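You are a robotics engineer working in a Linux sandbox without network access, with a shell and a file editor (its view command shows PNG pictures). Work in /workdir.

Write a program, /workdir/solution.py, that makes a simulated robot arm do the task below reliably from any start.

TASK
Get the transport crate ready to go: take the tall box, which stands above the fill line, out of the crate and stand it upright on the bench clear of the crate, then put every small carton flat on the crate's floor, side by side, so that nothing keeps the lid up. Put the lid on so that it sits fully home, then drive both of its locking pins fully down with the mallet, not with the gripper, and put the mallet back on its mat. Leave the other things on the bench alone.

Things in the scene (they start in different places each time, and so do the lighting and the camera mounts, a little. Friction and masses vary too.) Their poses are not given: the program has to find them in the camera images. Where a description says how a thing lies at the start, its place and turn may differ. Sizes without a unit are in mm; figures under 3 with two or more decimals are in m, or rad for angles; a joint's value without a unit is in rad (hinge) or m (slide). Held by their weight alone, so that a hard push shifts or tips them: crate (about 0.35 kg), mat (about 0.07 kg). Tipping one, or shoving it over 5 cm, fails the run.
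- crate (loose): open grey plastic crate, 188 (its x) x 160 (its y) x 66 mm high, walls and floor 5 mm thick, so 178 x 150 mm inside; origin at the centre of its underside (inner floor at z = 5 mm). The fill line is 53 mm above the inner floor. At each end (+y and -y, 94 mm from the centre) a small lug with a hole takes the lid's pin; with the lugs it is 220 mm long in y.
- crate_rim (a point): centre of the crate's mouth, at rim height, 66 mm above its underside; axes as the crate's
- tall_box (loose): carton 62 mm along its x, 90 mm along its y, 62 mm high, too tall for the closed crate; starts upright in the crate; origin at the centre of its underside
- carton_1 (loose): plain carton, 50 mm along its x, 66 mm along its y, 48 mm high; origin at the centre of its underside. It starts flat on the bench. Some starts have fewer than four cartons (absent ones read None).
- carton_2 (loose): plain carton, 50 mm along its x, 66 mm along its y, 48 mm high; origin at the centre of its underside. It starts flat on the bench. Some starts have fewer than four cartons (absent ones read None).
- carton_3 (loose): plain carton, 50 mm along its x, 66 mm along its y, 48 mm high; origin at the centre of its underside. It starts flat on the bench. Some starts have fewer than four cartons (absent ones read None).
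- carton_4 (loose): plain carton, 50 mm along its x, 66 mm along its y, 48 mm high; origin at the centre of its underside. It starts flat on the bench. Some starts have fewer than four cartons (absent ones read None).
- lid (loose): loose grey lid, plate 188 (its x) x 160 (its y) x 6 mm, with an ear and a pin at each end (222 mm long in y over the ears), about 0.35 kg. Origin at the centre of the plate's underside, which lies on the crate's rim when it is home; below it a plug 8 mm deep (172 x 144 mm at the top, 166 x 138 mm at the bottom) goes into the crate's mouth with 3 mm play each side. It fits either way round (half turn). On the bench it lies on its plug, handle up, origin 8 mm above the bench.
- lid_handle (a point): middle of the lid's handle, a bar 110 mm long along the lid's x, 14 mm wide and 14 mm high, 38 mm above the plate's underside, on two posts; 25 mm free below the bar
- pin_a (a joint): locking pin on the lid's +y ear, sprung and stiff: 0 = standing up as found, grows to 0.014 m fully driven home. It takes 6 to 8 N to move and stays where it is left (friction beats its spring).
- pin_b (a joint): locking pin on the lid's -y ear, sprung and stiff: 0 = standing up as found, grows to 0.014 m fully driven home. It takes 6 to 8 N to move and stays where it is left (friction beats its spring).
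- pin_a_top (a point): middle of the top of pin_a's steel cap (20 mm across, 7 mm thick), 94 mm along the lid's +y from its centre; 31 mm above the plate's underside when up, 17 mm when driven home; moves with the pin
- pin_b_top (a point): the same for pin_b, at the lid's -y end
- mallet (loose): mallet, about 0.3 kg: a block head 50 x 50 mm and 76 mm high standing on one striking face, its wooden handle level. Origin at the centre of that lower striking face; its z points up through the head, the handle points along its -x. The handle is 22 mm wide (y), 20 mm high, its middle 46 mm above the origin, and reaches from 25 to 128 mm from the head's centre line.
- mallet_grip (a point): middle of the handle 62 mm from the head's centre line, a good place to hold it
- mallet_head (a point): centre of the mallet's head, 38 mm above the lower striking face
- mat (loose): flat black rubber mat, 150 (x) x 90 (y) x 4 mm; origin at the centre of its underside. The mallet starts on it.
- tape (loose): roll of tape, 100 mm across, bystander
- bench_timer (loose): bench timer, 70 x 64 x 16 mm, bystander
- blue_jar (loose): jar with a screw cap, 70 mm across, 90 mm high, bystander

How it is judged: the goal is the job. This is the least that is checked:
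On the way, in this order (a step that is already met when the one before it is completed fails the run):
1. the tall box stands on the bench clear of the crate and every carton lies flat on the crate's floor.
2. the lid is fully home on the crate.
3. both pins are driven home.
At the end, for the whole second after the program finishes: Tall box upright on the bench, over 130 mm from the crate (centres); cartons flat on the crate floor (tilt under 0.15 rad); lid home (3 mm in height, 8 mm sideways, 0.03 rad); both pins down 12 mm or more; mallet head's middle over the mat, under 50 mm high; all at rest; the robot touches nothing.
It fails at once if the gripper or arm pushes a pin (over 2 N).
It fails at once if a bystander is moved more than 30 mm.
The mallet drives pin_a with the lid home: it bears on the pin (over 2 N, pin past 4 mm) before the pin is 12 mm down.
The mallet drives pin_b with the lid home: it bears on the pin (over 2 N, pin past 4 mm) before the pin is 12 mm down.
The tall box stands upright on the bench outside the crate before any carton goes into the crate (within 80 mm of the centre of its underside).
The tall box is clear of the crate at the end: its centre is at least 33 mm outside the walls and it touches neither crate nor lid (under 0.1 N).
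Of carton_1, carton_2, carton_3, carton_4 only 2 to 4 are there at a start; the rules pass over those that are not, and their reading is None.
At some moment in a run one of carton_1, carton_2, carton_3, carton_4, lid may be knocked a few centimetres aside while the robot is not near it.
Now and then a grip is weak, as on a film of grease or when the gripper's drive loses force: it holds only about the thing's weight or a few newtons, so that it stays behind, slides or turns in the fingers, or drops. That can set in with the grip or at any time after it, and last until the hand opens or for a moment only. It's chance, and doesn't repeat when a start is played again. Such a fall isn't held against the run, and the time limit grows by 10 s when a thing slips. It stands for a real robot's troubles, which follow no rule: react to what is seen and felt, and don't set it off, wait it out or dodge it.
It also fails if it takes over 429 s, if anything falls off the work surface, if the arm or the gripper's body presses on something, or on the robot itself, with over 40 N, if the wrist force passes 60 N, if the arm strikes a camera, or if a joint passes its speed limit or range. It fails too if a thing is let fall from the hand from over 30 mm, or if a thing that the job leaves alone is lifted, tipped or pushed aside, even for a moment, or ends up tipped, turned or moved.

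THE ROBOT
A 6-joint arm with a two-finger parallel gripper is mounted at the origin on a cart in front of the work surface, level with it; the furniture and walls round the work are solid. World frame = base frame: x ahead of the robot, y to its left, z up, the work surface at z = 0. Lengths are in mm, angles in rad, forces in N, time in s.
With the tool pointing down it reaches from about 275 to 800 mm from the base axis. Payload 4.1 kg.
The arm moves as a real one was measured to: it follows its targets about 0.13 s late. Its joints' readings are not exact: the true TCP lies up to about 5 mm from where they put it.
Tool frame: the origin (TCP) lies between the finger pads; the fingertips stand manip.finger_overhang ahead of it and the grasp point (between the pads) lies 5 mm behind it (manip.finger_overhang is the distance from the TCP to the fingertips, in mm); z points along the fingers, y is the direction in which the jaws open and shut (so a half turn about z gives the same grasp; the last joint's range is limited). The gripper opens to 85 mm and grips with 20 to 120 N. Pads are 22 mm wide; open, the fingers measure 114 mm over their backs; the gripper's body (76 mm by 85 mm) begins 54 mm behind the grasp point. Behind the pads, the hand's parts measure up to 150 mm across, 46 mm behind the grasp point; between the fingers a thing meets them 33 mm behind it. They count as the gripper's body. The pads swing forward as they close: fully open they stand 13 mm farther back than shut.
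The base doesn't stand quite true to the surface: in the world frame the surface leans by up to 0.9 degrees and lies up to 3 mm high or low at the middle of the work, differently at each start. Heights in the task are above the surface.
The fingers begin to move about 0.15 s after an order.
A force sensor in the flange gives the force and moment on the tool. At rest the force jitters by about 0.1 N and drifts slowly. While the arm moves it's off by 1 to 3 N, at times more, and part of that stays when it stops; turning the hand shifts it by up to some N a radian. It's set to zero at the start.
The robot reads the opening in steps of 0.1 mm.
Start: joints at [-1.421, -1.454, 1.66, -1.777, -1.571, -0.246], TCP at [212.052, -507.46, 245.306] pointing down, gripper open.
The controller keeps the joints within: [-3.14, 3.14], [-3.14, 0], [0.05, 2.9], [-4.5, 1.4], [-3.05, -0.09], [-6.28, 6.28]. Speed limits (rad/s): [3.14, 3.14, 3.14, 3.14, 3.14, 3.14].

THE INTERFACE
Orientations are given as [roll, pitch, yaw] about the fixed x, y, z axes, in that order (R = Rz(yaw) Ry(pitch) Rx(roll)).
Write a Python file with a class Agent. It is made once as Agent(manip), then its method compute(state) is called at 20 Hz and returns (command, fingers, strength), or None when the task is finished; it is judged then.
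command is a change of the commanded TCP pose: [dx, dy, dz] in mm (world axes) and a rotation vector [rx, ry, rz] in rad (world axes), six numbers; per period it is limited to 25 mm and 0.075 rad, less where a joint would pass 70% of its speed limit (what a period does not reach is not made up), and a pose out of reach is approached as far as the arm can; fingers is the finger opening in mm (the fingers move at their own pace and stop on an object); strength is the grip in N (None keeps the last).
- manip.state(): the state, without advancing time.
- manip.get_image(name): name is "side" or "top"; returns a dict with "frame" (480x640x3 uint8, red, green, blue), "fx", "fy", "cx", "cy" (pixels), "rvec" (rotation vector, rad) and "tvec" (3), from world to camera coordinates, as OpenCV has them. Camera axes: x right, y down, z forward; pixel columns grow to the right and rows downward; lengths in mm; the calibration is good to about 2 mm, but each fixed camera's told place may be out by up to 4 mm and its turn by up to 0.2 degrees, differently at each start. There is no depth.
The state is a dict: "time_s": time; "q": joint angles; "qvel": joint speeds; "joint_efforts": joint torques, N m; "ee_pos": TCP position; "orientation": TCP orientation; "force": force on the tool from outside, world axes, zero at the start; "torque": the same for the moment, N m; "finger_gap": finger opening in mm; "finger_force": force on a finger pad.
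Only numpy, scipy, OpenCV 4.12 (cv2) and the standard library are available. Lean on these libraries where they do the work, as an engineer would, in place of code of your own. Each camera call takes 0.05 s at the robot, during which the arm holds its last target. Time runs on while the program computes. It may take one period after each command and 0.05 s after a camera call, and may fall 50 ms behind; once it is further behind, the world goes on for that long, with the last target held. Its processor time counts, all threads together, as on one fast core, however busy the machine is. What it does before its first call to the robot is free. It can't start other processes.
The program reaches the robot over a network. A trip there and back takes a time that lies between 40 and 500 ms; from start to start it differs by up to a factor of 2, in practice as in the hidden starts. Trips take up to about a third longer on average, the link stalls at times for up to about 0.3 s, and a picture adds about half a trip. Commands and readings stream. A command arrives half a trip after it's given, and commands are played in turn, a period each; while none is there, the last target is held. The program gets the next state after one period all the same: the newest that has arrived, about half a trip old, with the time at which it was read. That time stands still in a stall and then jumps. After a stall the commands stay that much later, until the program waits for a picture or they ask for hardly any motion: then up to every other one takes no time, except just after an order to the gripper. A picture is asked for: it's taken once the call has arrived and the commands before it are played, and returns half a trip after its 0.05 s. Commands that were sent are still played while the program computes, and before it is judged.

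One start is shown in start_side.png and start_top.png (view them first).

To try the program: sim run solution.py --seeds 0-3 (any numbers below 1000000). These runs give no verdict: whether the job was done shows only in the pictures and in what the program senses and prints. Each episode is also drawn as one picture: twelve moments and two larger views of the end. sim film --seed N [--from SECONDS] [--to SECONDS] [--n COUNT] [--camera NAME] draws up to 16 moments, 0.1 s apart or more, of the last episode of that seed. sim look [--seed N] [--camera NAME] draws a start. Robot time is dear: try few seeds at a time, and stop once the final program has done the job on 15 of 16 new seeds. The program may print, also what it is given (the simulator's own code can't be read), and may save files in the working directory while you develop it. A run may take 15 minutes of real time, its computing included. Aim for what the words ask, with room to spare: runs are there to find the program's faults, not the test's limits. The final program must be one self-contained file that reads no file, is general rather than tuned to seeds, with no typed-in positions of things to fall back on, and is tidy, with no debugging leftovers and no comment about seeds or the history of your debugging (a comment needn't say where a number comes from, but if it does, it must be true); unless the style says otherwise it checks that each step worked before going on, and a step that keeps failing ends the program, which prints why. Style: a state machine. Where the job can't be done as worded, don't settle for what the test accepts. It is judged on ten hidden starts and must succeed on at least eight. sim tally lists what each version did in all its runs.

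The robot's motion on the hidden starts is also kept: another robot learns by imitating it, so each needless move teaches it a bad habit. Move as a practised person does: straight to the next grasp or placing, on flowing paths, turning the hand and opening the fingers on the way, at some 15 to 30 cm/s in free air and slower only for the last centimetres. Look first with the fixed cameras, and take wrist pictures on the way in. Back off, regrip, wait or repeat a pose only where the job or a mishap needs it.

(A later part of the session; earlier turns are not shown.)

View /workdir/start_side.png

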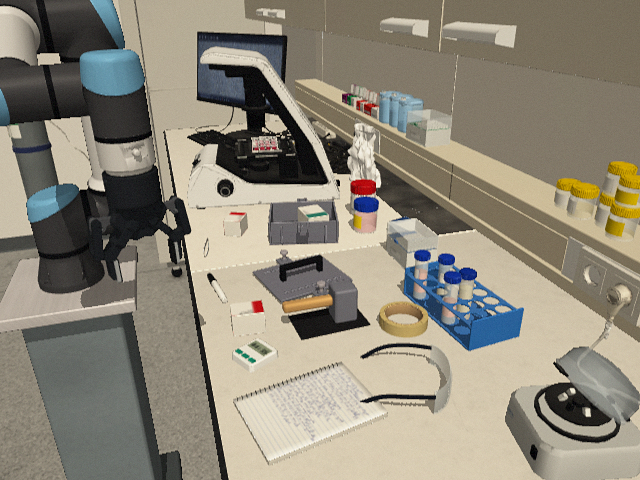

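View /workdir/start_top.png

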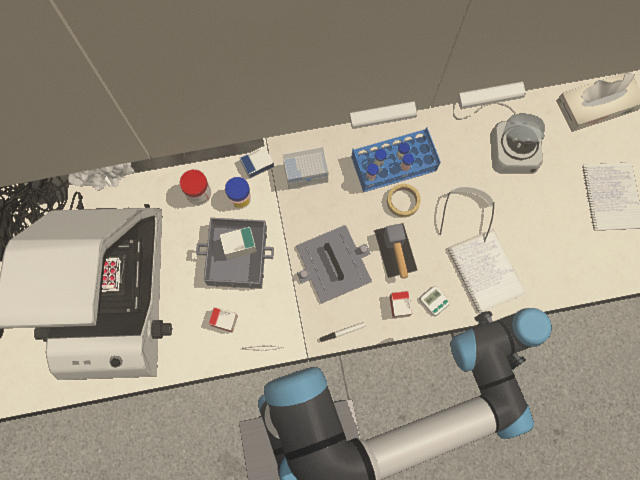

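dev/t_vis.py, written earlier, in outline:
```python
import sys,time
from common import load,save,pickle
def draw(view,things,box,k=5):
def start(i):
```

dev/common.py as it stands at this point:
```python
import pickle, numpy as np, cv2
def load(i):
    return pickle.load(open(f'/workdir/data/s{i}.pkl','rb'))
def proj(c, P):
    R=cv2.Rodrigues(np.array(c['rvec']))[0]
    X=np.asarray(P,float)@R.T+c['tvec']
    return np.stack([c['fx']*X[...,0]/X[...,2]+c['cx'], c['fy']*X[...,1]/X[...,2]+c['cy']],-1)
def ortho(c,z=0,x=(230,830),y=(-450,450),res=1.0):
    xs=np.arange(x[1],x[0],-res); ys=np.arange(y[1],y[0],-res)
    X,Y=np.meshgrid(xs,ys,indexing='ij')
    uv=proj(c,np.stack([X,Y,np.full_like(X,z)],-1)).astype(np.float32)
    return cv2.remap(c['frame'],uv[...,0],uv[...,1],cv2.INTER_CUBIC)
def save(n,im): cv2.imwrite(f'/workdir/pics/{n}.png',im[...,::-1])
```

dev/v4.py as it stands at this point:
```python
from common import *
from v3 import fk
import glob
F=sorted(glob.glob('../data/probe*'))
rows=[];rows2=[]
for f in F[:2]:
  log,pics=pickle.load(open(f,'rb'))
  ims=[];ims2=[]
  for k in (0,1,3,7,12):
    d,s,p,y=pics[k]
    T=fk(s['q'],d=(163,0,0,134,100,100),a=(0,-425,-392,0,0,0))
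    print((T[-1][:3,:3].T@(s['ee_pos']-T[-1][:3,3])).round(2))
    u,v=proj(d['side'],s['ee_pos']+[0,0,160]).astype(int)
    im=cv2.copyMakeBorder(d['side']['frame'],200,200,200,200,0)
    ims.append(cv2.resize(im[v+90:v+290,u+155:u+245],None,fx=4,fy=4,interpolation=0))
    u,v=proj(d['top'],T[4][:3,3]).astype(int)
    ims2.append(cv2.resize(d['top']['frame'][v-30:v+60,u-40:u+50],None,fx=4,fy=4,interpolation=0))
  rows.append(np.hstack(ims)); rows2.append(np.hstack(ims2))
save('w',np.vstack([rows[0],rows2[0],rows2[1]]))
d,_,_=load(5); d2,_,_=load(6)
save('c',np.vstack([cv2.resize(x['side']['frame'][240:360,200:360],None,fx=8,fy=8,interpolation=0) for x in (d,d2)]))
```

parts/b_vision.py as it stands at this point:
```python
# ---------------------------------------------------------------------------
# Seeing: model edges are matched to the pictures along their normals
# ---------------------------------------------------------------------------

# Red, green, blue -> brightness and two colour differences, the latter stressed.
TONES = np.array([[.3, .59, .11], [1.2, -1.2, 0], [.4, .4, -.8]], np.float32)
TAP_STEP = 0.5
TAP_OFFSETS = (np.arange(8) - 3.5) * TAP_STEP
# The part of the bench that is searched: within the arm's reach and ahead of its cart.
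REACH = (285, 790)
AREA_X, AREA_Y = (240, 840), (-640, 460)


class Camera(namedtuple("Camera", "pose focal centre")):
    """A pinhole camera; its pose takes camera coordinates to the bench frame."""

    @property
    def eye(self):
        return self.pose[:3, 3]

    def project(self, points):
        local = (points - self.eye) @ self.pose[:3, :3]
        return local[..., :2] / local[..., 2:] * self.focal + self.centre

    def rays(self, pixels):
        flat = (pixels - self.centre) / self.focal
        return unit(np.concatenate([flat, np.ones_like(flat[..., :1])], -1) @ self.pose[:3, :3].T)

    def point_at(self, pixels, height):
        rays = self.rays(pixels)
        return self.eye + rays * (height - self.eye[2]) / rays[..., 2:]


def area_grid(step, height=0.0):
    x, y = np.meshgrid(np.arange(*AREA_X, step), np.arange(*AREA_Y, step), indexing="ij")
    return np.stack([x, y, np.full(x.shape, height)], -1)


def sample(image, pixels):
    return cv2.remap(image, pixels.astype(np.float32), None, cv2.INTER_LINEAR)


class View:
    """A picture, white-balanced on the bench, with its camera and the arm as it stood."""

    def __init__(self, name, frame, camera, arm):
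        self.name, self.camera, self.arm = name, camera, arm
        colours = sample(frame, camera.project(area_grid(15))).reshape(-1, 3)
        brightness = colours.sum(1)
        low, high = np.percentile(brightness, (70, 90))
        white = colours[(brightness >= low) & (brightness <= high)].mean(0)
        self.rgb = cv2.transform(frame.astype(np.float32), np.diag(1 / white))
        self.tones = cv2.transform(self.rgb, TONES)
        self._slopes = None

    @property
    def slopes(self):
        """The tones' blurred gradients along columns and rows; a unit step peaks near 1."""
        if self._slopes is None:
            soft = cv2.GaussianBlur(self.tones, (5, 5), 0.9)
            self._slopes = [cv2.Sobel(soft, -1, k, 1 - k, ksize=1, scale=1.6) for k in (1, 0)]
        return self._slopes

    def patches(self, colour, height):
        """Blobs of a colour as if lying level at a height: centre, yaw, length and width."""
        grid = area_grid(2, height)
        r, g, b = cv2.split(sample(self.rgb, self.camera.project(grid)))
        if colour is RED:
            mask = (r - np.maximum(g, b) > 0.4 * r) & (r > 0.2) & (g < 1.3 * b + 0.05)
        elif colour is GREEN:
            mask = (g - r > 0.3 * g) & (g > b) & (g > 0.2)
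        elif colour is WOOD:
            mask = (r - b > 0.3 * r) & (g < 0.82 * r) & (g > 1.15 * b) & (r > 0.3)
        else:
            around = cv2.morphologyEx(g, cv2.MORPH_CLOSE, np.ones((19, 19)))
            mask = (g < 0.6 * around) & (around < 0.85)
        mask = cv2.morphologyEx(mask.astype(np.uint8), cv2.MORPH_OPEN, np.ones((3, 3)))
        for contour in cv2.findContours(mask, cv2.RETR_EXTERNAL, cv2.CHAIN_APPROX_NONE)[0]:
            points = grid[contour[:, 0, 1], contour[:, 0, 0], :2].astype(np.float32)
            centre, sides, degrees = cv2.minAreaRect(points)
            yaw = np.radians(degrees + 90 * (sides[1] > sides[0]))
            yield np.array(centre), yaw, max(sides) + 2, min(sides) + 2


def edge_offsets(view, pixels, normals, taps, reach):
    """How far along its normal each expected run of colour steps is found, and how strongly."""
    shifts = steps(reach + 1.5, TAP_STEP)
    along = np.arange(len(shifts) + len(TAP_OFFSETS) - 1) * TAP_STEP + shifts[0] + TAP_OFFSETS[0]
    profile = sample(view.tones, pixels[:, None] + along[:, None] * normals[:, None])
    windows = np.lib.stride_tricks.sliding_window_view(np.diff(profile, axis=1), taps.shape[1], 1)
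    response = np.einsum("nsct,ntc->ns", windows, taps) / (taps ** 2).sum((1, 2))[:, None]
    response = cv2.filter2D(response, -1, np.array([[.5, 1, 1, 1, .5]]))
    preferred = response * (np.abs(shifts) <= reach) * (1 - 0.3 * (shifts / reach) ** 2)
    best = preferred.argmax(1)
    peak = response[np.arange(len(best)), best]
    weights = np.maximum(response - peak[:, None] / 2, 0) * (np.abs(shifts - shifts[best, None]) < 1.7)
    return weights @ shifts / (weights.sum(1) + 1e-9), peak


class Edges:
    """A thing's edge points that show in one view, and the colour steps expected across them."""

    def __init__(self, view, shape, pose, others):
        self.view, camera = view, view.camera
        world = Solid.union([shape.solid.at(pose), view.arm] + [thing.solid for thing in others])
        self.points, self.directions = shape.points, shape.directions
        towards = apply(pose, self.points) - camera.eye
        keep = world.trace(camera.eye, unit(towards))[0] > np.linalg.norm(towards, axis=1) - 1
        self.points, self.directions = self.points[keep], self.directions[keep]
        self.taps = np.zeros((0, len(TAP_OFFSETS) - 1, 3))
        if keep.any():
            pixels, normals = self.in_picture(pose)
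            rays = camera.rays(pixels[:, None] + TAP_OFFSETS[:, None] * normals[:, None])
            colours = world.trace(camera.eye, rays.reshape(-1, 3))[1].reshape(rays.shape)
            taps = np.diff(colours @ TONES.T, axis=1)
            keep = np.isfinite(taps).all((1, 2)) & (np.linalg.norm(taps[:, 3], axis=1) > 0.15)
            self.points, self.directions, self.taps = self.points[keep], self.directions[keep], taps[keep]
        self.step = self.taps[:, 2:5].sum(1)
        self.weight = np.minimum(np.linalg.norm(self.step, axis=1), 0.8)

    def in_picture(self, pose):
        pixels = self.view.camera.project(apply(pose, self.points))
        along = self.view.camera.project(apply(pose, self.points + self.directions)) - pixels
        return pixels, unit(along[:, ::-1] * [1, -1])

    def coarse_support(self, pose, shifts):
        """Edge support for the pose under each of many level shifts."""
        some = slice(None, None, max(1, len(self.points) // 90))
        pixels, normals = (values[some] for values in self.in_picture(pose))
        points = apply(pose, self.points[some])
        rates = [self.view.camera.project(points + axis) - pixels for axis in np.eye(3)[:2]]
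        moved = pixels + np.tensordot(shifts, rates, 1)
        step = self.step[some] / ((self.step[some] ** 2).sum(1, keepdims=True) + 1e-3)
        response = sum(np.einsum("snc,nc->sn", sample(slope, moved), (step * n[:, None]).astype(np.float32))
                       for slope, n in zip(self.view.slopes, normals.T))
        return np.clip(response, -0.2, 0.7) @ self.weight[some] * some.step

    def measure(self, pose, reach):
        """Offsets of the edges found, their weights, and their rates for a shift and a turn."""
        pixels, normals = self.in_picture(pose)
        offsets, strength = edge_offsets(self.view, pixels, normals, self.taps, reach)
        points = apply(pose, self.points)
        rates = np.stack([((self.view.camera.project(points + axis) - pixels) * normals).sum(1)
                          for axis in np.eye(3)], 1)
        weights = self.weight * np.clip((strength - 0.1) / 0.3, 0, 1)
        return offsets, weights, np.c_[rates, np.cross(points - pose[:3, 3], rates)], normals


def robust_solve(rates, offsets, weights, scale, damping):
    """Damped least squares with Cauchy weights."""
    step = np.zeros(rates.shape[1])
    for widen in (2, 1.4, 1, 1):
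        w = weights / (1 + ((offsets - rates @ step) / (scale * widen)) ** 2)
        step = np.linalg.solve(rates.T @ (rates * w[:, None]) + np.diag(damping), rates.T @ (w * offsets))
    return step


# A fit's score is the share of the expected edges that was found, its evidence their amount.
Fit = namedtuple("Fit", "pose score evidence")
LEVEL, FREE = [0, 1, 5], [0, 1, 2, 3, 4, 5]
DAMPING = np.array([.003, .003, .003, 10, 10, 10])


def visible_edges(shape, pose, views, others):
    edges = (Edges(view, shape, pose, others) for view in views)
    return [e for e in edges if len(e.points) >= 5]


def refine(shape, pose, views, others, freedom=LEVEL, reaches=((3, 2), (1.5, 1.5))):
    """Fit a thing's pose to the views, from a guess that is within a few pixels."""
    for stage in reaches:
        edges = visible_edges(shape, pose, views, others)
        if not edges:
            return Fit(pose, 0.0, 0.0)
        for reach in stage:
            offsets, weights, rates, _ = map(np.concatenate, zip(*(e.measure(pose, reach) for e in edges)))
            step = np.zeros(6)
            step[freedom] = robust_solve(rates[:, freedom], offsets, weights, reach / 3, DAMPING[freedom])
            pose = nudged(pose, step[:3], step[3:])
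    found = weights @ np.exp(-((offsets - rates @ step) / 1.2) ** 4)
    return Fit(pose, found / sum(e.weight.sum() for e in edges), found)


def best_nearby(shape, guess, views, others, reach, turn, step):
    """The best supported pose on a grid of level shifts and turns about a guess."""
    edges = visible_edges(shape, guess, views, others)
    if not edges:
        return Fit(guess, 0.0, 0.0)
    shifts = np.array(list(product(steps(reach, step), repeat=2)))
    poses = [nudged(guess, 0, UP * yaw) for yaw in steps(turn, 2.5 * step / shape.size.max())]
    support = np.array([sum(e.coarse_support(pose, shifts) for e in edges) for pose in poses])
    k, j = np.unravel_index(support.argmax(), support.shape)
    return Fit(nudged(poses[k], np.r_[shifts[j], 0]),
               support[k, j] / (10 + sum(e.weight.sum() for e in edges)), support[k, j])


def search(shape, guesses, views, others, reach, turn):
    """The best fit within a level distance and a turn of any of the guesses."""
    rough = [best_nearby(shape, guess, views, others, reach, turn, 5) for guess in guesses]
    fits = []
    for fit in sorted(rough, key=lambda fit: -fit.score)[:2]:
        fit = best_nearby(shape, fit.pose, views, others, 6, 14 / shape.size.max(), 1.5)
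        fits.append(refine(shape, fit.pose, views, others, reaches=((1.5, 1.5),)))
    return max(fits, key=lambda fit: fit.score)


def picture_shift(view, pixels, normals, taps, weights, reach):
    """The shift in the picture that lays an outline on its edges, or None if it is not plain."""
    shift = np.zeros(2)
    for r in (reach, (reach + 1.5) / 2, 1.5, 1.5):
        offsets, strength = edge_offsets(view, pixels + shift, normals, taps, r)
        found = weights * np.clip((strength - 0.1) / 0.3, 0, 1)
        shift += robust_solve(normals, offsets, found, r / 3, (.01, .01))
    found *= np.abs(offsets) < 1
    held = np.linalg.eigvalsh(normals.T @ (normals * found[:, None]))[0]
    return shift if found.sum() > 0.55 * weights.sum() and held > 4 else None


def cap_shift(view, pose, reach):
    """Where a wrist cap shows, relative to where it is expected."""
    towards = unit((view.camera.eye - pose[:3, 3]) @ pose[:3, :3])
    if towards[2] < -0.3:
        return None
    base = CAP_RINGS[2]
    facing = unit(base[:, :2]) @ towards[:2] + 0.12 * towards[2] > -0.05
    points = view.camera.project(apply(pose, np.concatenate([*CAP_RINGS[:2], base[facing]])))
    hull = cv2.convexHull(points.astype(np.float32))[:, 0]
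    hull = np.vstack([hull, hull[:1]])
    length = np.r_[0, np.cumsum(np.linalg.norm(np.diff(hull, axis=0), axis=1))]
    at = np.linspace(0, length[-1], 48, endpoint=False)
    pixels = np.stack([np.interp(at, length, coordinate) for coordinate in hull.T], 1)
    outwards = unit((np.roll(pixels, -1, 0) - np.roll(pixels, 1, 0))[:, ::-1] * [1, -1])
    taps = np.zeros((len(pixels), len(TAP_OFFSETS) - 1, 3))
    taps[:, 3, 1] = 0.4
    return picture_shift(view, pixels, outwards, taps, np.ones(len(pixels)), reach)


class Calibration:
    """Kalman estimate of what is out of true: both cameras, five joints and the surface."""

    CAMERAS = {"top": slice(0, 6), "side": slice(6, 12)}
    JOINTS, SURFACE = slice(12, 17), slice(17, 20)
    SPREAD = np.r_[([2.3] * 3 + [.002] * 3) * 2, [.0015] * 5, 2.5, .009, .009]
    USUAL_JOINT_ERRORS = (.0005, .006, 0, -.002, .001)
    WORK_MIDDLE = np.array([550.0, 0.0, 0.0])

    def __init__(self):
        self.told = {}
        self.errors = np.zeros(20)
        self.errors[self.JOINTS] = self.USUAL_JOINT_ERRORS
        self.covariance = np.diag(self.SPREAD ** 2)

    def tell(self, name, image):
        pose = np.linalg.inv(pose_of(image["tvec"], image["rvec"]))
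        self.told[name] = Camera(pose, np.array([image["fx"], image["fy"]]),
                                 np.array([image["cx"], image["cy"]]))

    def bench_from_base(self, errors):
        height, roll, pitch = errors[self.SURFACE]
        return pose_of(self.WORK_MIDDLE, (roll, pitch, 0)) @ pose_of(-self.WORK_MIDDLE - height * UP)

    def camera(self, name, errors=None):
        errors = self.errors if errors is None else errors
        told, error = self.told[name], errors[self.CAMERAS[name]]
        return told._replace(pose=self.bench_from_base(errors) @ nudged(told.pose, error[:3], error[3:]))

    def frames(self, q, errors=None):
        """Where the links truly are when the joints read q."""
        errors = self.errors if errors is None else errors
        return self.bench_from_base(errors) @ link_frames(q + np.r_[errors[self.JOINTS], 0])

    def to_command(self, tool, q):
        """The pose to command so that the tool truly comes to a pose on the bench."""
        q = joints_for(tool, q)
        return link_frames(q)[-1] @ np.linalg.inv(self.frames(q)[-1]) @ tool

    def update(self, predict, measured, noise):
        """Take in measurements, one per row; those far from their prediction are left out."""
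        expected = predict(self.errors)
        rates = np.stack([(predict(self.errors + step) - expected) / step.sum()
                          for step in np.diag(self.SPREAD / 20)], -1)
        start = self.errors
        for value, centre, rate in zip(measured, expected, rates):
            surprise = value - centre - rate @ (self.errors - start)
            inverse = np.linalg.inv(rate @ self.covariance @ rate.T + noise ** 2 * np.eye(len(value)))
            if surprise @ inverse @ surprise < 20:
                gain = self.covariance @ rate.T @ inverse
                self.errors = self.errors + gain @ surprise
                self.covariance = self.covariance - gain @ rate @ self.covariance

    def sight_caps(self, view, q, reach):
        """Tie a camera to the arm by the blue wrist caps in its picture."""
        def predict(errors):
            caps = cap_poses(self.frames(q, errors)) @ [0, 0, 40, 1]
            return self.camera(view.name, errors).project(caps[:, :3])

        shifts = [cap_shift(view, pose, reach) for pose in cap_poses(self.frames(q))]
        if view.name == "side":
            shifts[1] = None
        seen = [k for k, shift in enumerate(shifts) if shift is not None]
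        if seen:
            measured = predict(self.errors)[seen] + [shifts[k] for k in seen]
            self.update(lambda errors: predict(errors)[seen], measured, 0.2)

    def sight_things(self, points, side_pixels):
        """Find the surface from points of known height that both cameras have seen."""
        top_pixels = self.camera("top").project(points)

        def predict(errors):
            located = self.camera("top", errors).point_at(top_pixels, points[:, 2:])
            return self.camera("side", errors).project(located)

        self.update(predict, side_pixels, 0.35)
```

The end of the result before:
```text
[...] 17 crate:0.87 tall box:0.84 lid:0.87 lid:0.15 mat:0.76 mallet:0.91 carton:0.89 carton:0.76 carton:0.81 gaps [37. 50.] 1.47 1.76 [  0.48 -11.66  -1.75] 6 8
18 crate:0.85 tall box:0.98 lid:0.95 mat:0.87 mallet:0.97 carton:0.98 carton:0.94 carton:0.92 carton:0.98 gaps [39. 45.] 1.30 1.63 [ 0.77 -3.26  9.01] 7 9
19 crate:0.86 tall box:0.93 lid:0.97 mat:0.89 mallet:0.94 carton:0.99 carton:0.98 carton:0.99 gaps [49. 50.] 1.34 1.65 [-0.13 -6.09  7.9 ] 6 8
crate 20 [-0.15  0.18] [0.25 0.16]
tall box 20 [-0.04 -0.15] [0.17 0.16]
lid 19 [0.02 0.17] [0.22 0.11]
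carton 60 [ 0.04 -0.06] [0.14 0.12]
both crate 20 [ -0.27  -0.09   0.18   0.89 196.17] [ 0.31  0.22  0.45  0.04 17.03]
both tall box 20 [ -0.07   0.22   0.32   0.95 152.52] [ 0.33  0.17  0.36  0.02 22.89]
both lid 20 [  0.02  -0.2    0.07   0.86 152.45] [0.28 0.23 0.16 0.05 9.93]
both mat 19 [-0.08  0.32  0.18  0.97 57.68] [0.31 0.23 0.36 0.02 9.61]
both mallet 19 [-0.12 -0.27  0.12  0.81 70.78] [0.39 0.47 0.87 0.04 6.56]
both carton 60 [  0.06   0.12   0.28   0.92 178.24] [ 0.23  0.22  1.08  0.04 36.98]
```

```bash
cd /workdir/dev; sed -i 's/mask = (r - b > 0.3 \* r) & (g < 0.82 \* r) & (g > 1.15 \* b) & (r > 0.3)/mask = (r - b > 0.3 * r) \& (g < 0.87 * r) \& (g > 1.1 * b) \& (r > 0.3)/' ../parts/b_vision.py
cat > t_cal.py <<'E'
import t_vis,glob
from t_vis import *
for f,touch in zip(sorted(glob.glob('../data/probe*')),(0,0,0)):
    log,pics=pickle.load(open(f,'rb'))
    t_vis.load=lambda i:(pics[0][0],None,pics[0][1])
    things,V,cal,res=start(0)
    pix=[V['top'].camera.project(t.middle) for t in things]
    sc=[s for s,*_ in log if s['force'][2]>3 and s['ee_pos'][2]<22][0]
    out=[]
    for k,(d,s,*_) in enumerate([pics[0]]+[pics[i] for i in (7,10,6,3,4,2,1,5,8,9,11,12)]):
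        if k:
          for n in d:
            v=View(n,d[n]['frame'],cal.camera(n),arm_solid(cal.frames(s['q']),85)); cal.sight_caps(v,s['q'],3)
        o=[]
        for j in (0,2,4):
            P=cal.camera('top').point_at(pix[j],things[j].middle[2])
            o.append(cal.to_command(pose_of(P,(np.pi,0,0)),pics[3][1]['q'])[:3,3])
        out.append(np.r_[np.ravel(o),apply(cal.frames(sc['q'])[-1],[0,0,14])[2]])
    out=np.array(out); out[:,:9]-=out[-1,:9]; print(out[[0,1,2,3,5,12]]); print(cal.errors/cal.SPREAD)
ims=[]
t_vis.load=load
for i in (4,14,15,8):
    things,V,cal,res=start(i); u,v=V['top'].camera.project(things[0].middle).astype(int)
    ims.append(draw(V['top'],things,(v-45,v+45,u-50,u+50),9))
save('f0',np.vstack([np.hstack(ims[:2]),np.hstack(ims[2:])]))
E
python3 t_cal.py
```

View /workdir/pics/f0.png

```text
0 crate:0.91 tall box:0.92 lid:0.90 lid:0.21 lid:0.12 mat:0.82 mallet:0.92 carton:0.93 carton:0.94 carton:0.97 gaps [61. 51.] 1.37 1.62 [  1.46 -12.12   3.17] 6 8
[[ 0.33  1.35  1.49  0.49  1.02  0.88  0.49  0.61  0.27 -0.8 ]
 [ 0.41  0.29 -0.3   0.45 -0.01 -0.43  0.34 -0.24 -0.51  0.52]
 [ 0.16  0.23 -0.1   0.17  0.06 -0.24  0.11 -0.07 -0.32  0.32]
 [ 0.08  0.26 -0.18  0.03  0.11 -0.32 -0.06  0.04 -0.36  0.27]
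 [ 0.17  0.33  0.02  0.11  0.18 -0.03  0.02  0.11 -0.07  0.19]
 [ 0.    0.    0.    0.    0.    0.    0.    0.    0.    0.02]]
[-0.91  0.13 -0.48 -0.57  0.45  0.56 -0.18 -0.01  0.6  -1.51  1.2  -0.98  0.83  4.56 -0.18 -1.74  1.04  0.15 -1.15  0.18]
0 crate:0.89 tall box:0.91 lid:0.98 lid:0.16 mat:0.84 mallet:0.96 carton:0.86 carton:0.95 carton:0.92 carton:0.93 gaps [61. 39.] 2.00 2.34 [ 1.98 -8.21 -4.65] 7 9
[[ 0.61  0.01 -1.06  0.11 -0.34 -1.43 -0.28 -0.37 -1.38  0.37]
 [-0.63  0.23 -0.67 -0.73  0.18 -1.06 -0.8   0.16 -1.02  0.  ]
 [-0.64  0.06 -0.37 -0.75  0.08 -0.79 -0.8   0.12 -0.79 -0.2 ]
 [-0.45  0.04 -0.43 -0.58  0.01 -0.77 -0.66  0.02 -0.73 -0.11]
 [-0.19  0.04 -0.21 -0.23 -0.01 -0.39 -0.28 -0.01 -0.38 -0.08]
 [ 0.    0.    0.    0.    0.    0.    0.    0.    0.   -0.09]]
[-1.15 -0.02 -0.43 -0.24  0.07  0.95 -0.5  -0.24  0.56 -0.57 -1.25 -0.18  0.22  4.83  0.41 -2.34  0.44  1.07 -0.82 -0.37]
0 crate:0.88 tall box:0.94 lid:0.96 mat:0.97 mallet:0.97 carton:0.86 carton:0.94 gaps [60. 35.] 1.34 1.63 [-1.26  3.94 -9.42] 5 7
[[ 0.32 -0.35 -0.98  0.9   0.05 -0.88  0.03 -0.52 -1.09  1.98]
 [-0.19 -0.01 -0.63 -0.09  0.15 -0.46 -0.21 -0.12 -0.77  1.62]
 [-0.42  0.2  -0.42 -0.34  0.18 -0.22 -0.43  0.13 -0.58  1.34]
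 [-0.24  0.07 -0.32 -0.17  0.14 -0.2  -0.24 -0.   -0.41  1.35]
 [-0.07  0.05 -0.13 -0.03  0.16 -0.1  -0.07 -0.02 -0.13  1.3 ]
 [ 0.    0.    0.    0.    0.    0.    0.    0.    0.    1.16]]
[-0.14 -0.65  0.71 -1.22 -0.98  0.11 -0.79  0.65 -0.11  0.55 -0.57  0.72  0.33  4.42 -0.04 -1.92  0.69 -0.2   0.46 -1.07]
4 crate:0.94 tall box:0.98 lid:0.84 mat:0.90 mallet:0.96 carton:0.99 carton:0.75 carton:0.99 gaps [39. 45.] 1.27 1.54 [ 1.95  0.85 -8.96] 5 8
14 crate:0.76 tall box:0.94 lid:0.95 lid:0.23 mat:0.89 mallet:0.95 carton:0.96 carton:0.91 gaps [54. 31.] 1.06 1.26 [-0.85 -0.26 -7.21] 5 7
15 crate:0.92 tall box:0.89 lid:0.86 mat:0.86 mallet:0.90 carton:0.93 carton:0.97 gaps [60. 21.] 1.16 1.38 [ -1.85 -10.81  -6.77] 5 7
8 crate:0.79 tall box:0.94 lid:0.19 lid:0.90 lid:0.20 mat:0.87 mallet:0.99 carton:0.98 carton:0.97 carton:0.95 carton:0.95 gaps [52. 49.] 1.43 1.76 [-2.77  2.26 -9.72] 7 9
```

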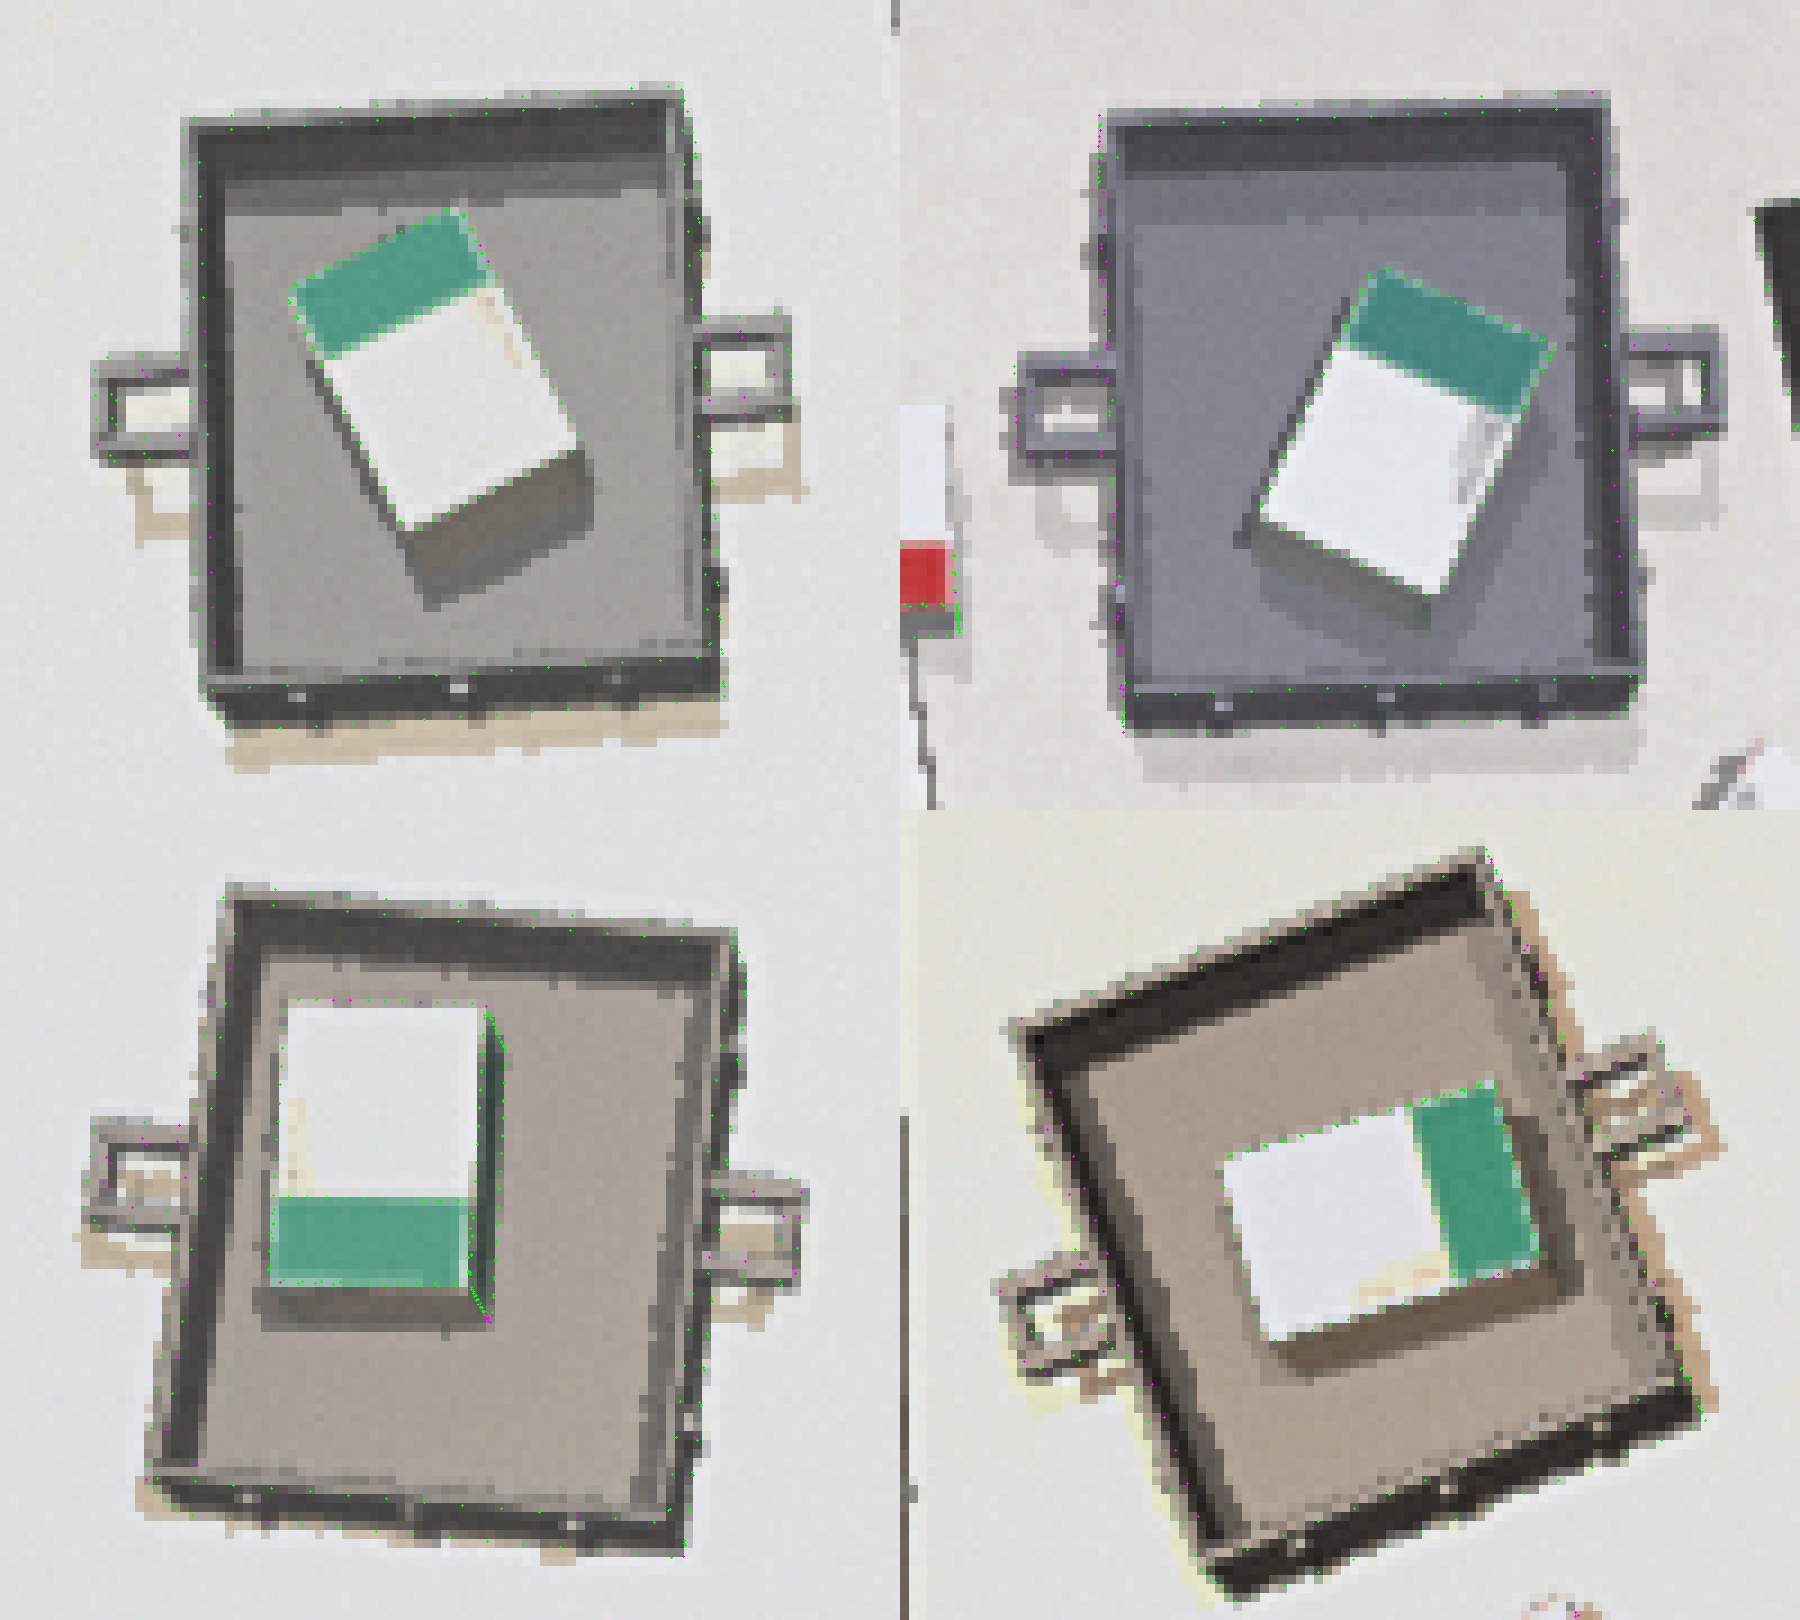

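```bash
cd /workdir/dev; python3 - <<'E'
import pickle,glob,numpy as np
log,pics=pickle.load(open(sorted(glob.glob('../data/probe*'))[0],'rb'))
k=[i for i,l in enumerate(log) if l[3]==0][0]
print([(round(s['time_s'],2),round(s['finger_gap'],1),round(s['finger_force'],1)) for s,*_ in log[k:k+34]])
from common import *
ims=[];
for i in (7,15):
    d,_,_=load(i)
    ims.append(np.hstack([cv2.resize(d['top']['frame'][160:400,0:300],None,fx=3,fy=3),cv2.resize(d['side']['frame'][30:270,150:450],None,fx=3,fy=3)]))
save('z0',np.vstack(ims))
E
```

View /workdir/pics/z0.png

```text
[(31.02, 85.0, 0.0), (32.02, 85.0, 0.0), (32.08, 85.0, 0.0), (32.12, 85.0, 0.0), (32.17, 85.0, 0.0), (32.23, 85.0, 0.0), (32.27, 85.0, 0.0), (32.32, 85.0, 0.0), (32.38, 85.0, 0.0), (32.42, 83.6, 0.0), (32.48, 77.2, 0.0), (32.48, 77.2, 0.0), (32.58, 63.5, 0.0), (32.62, 56.1, 0.0), (32.67, 48.6, 0.0), (32.73, 40.8, 0.0), (32.77, 33.0, 0.0), (32.83, 25.1, 0.0), (32.87, 18.3, 0.0), (32.92, 9.2, 0.0), (34.08, 0.0, 0.0), (34.12, 0.0, 0.0), (34.17, 0.0, 0.0), (34.23, 0.0, 0.0), (34.27, 0.0, 0.0), (34.33, 0.0, 0.0), (34.38, 0.0, 0.0), (34.42, 0.0, 0.0), (34.47, 0.0, 0.0), (34.47, 0.0, 0.0), (34.47, 0.0, 0.0), (34.62, 0.0, 0.0), (34.67, 0.0, 0.0), (34.73, 0.0, 0.0)]
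```

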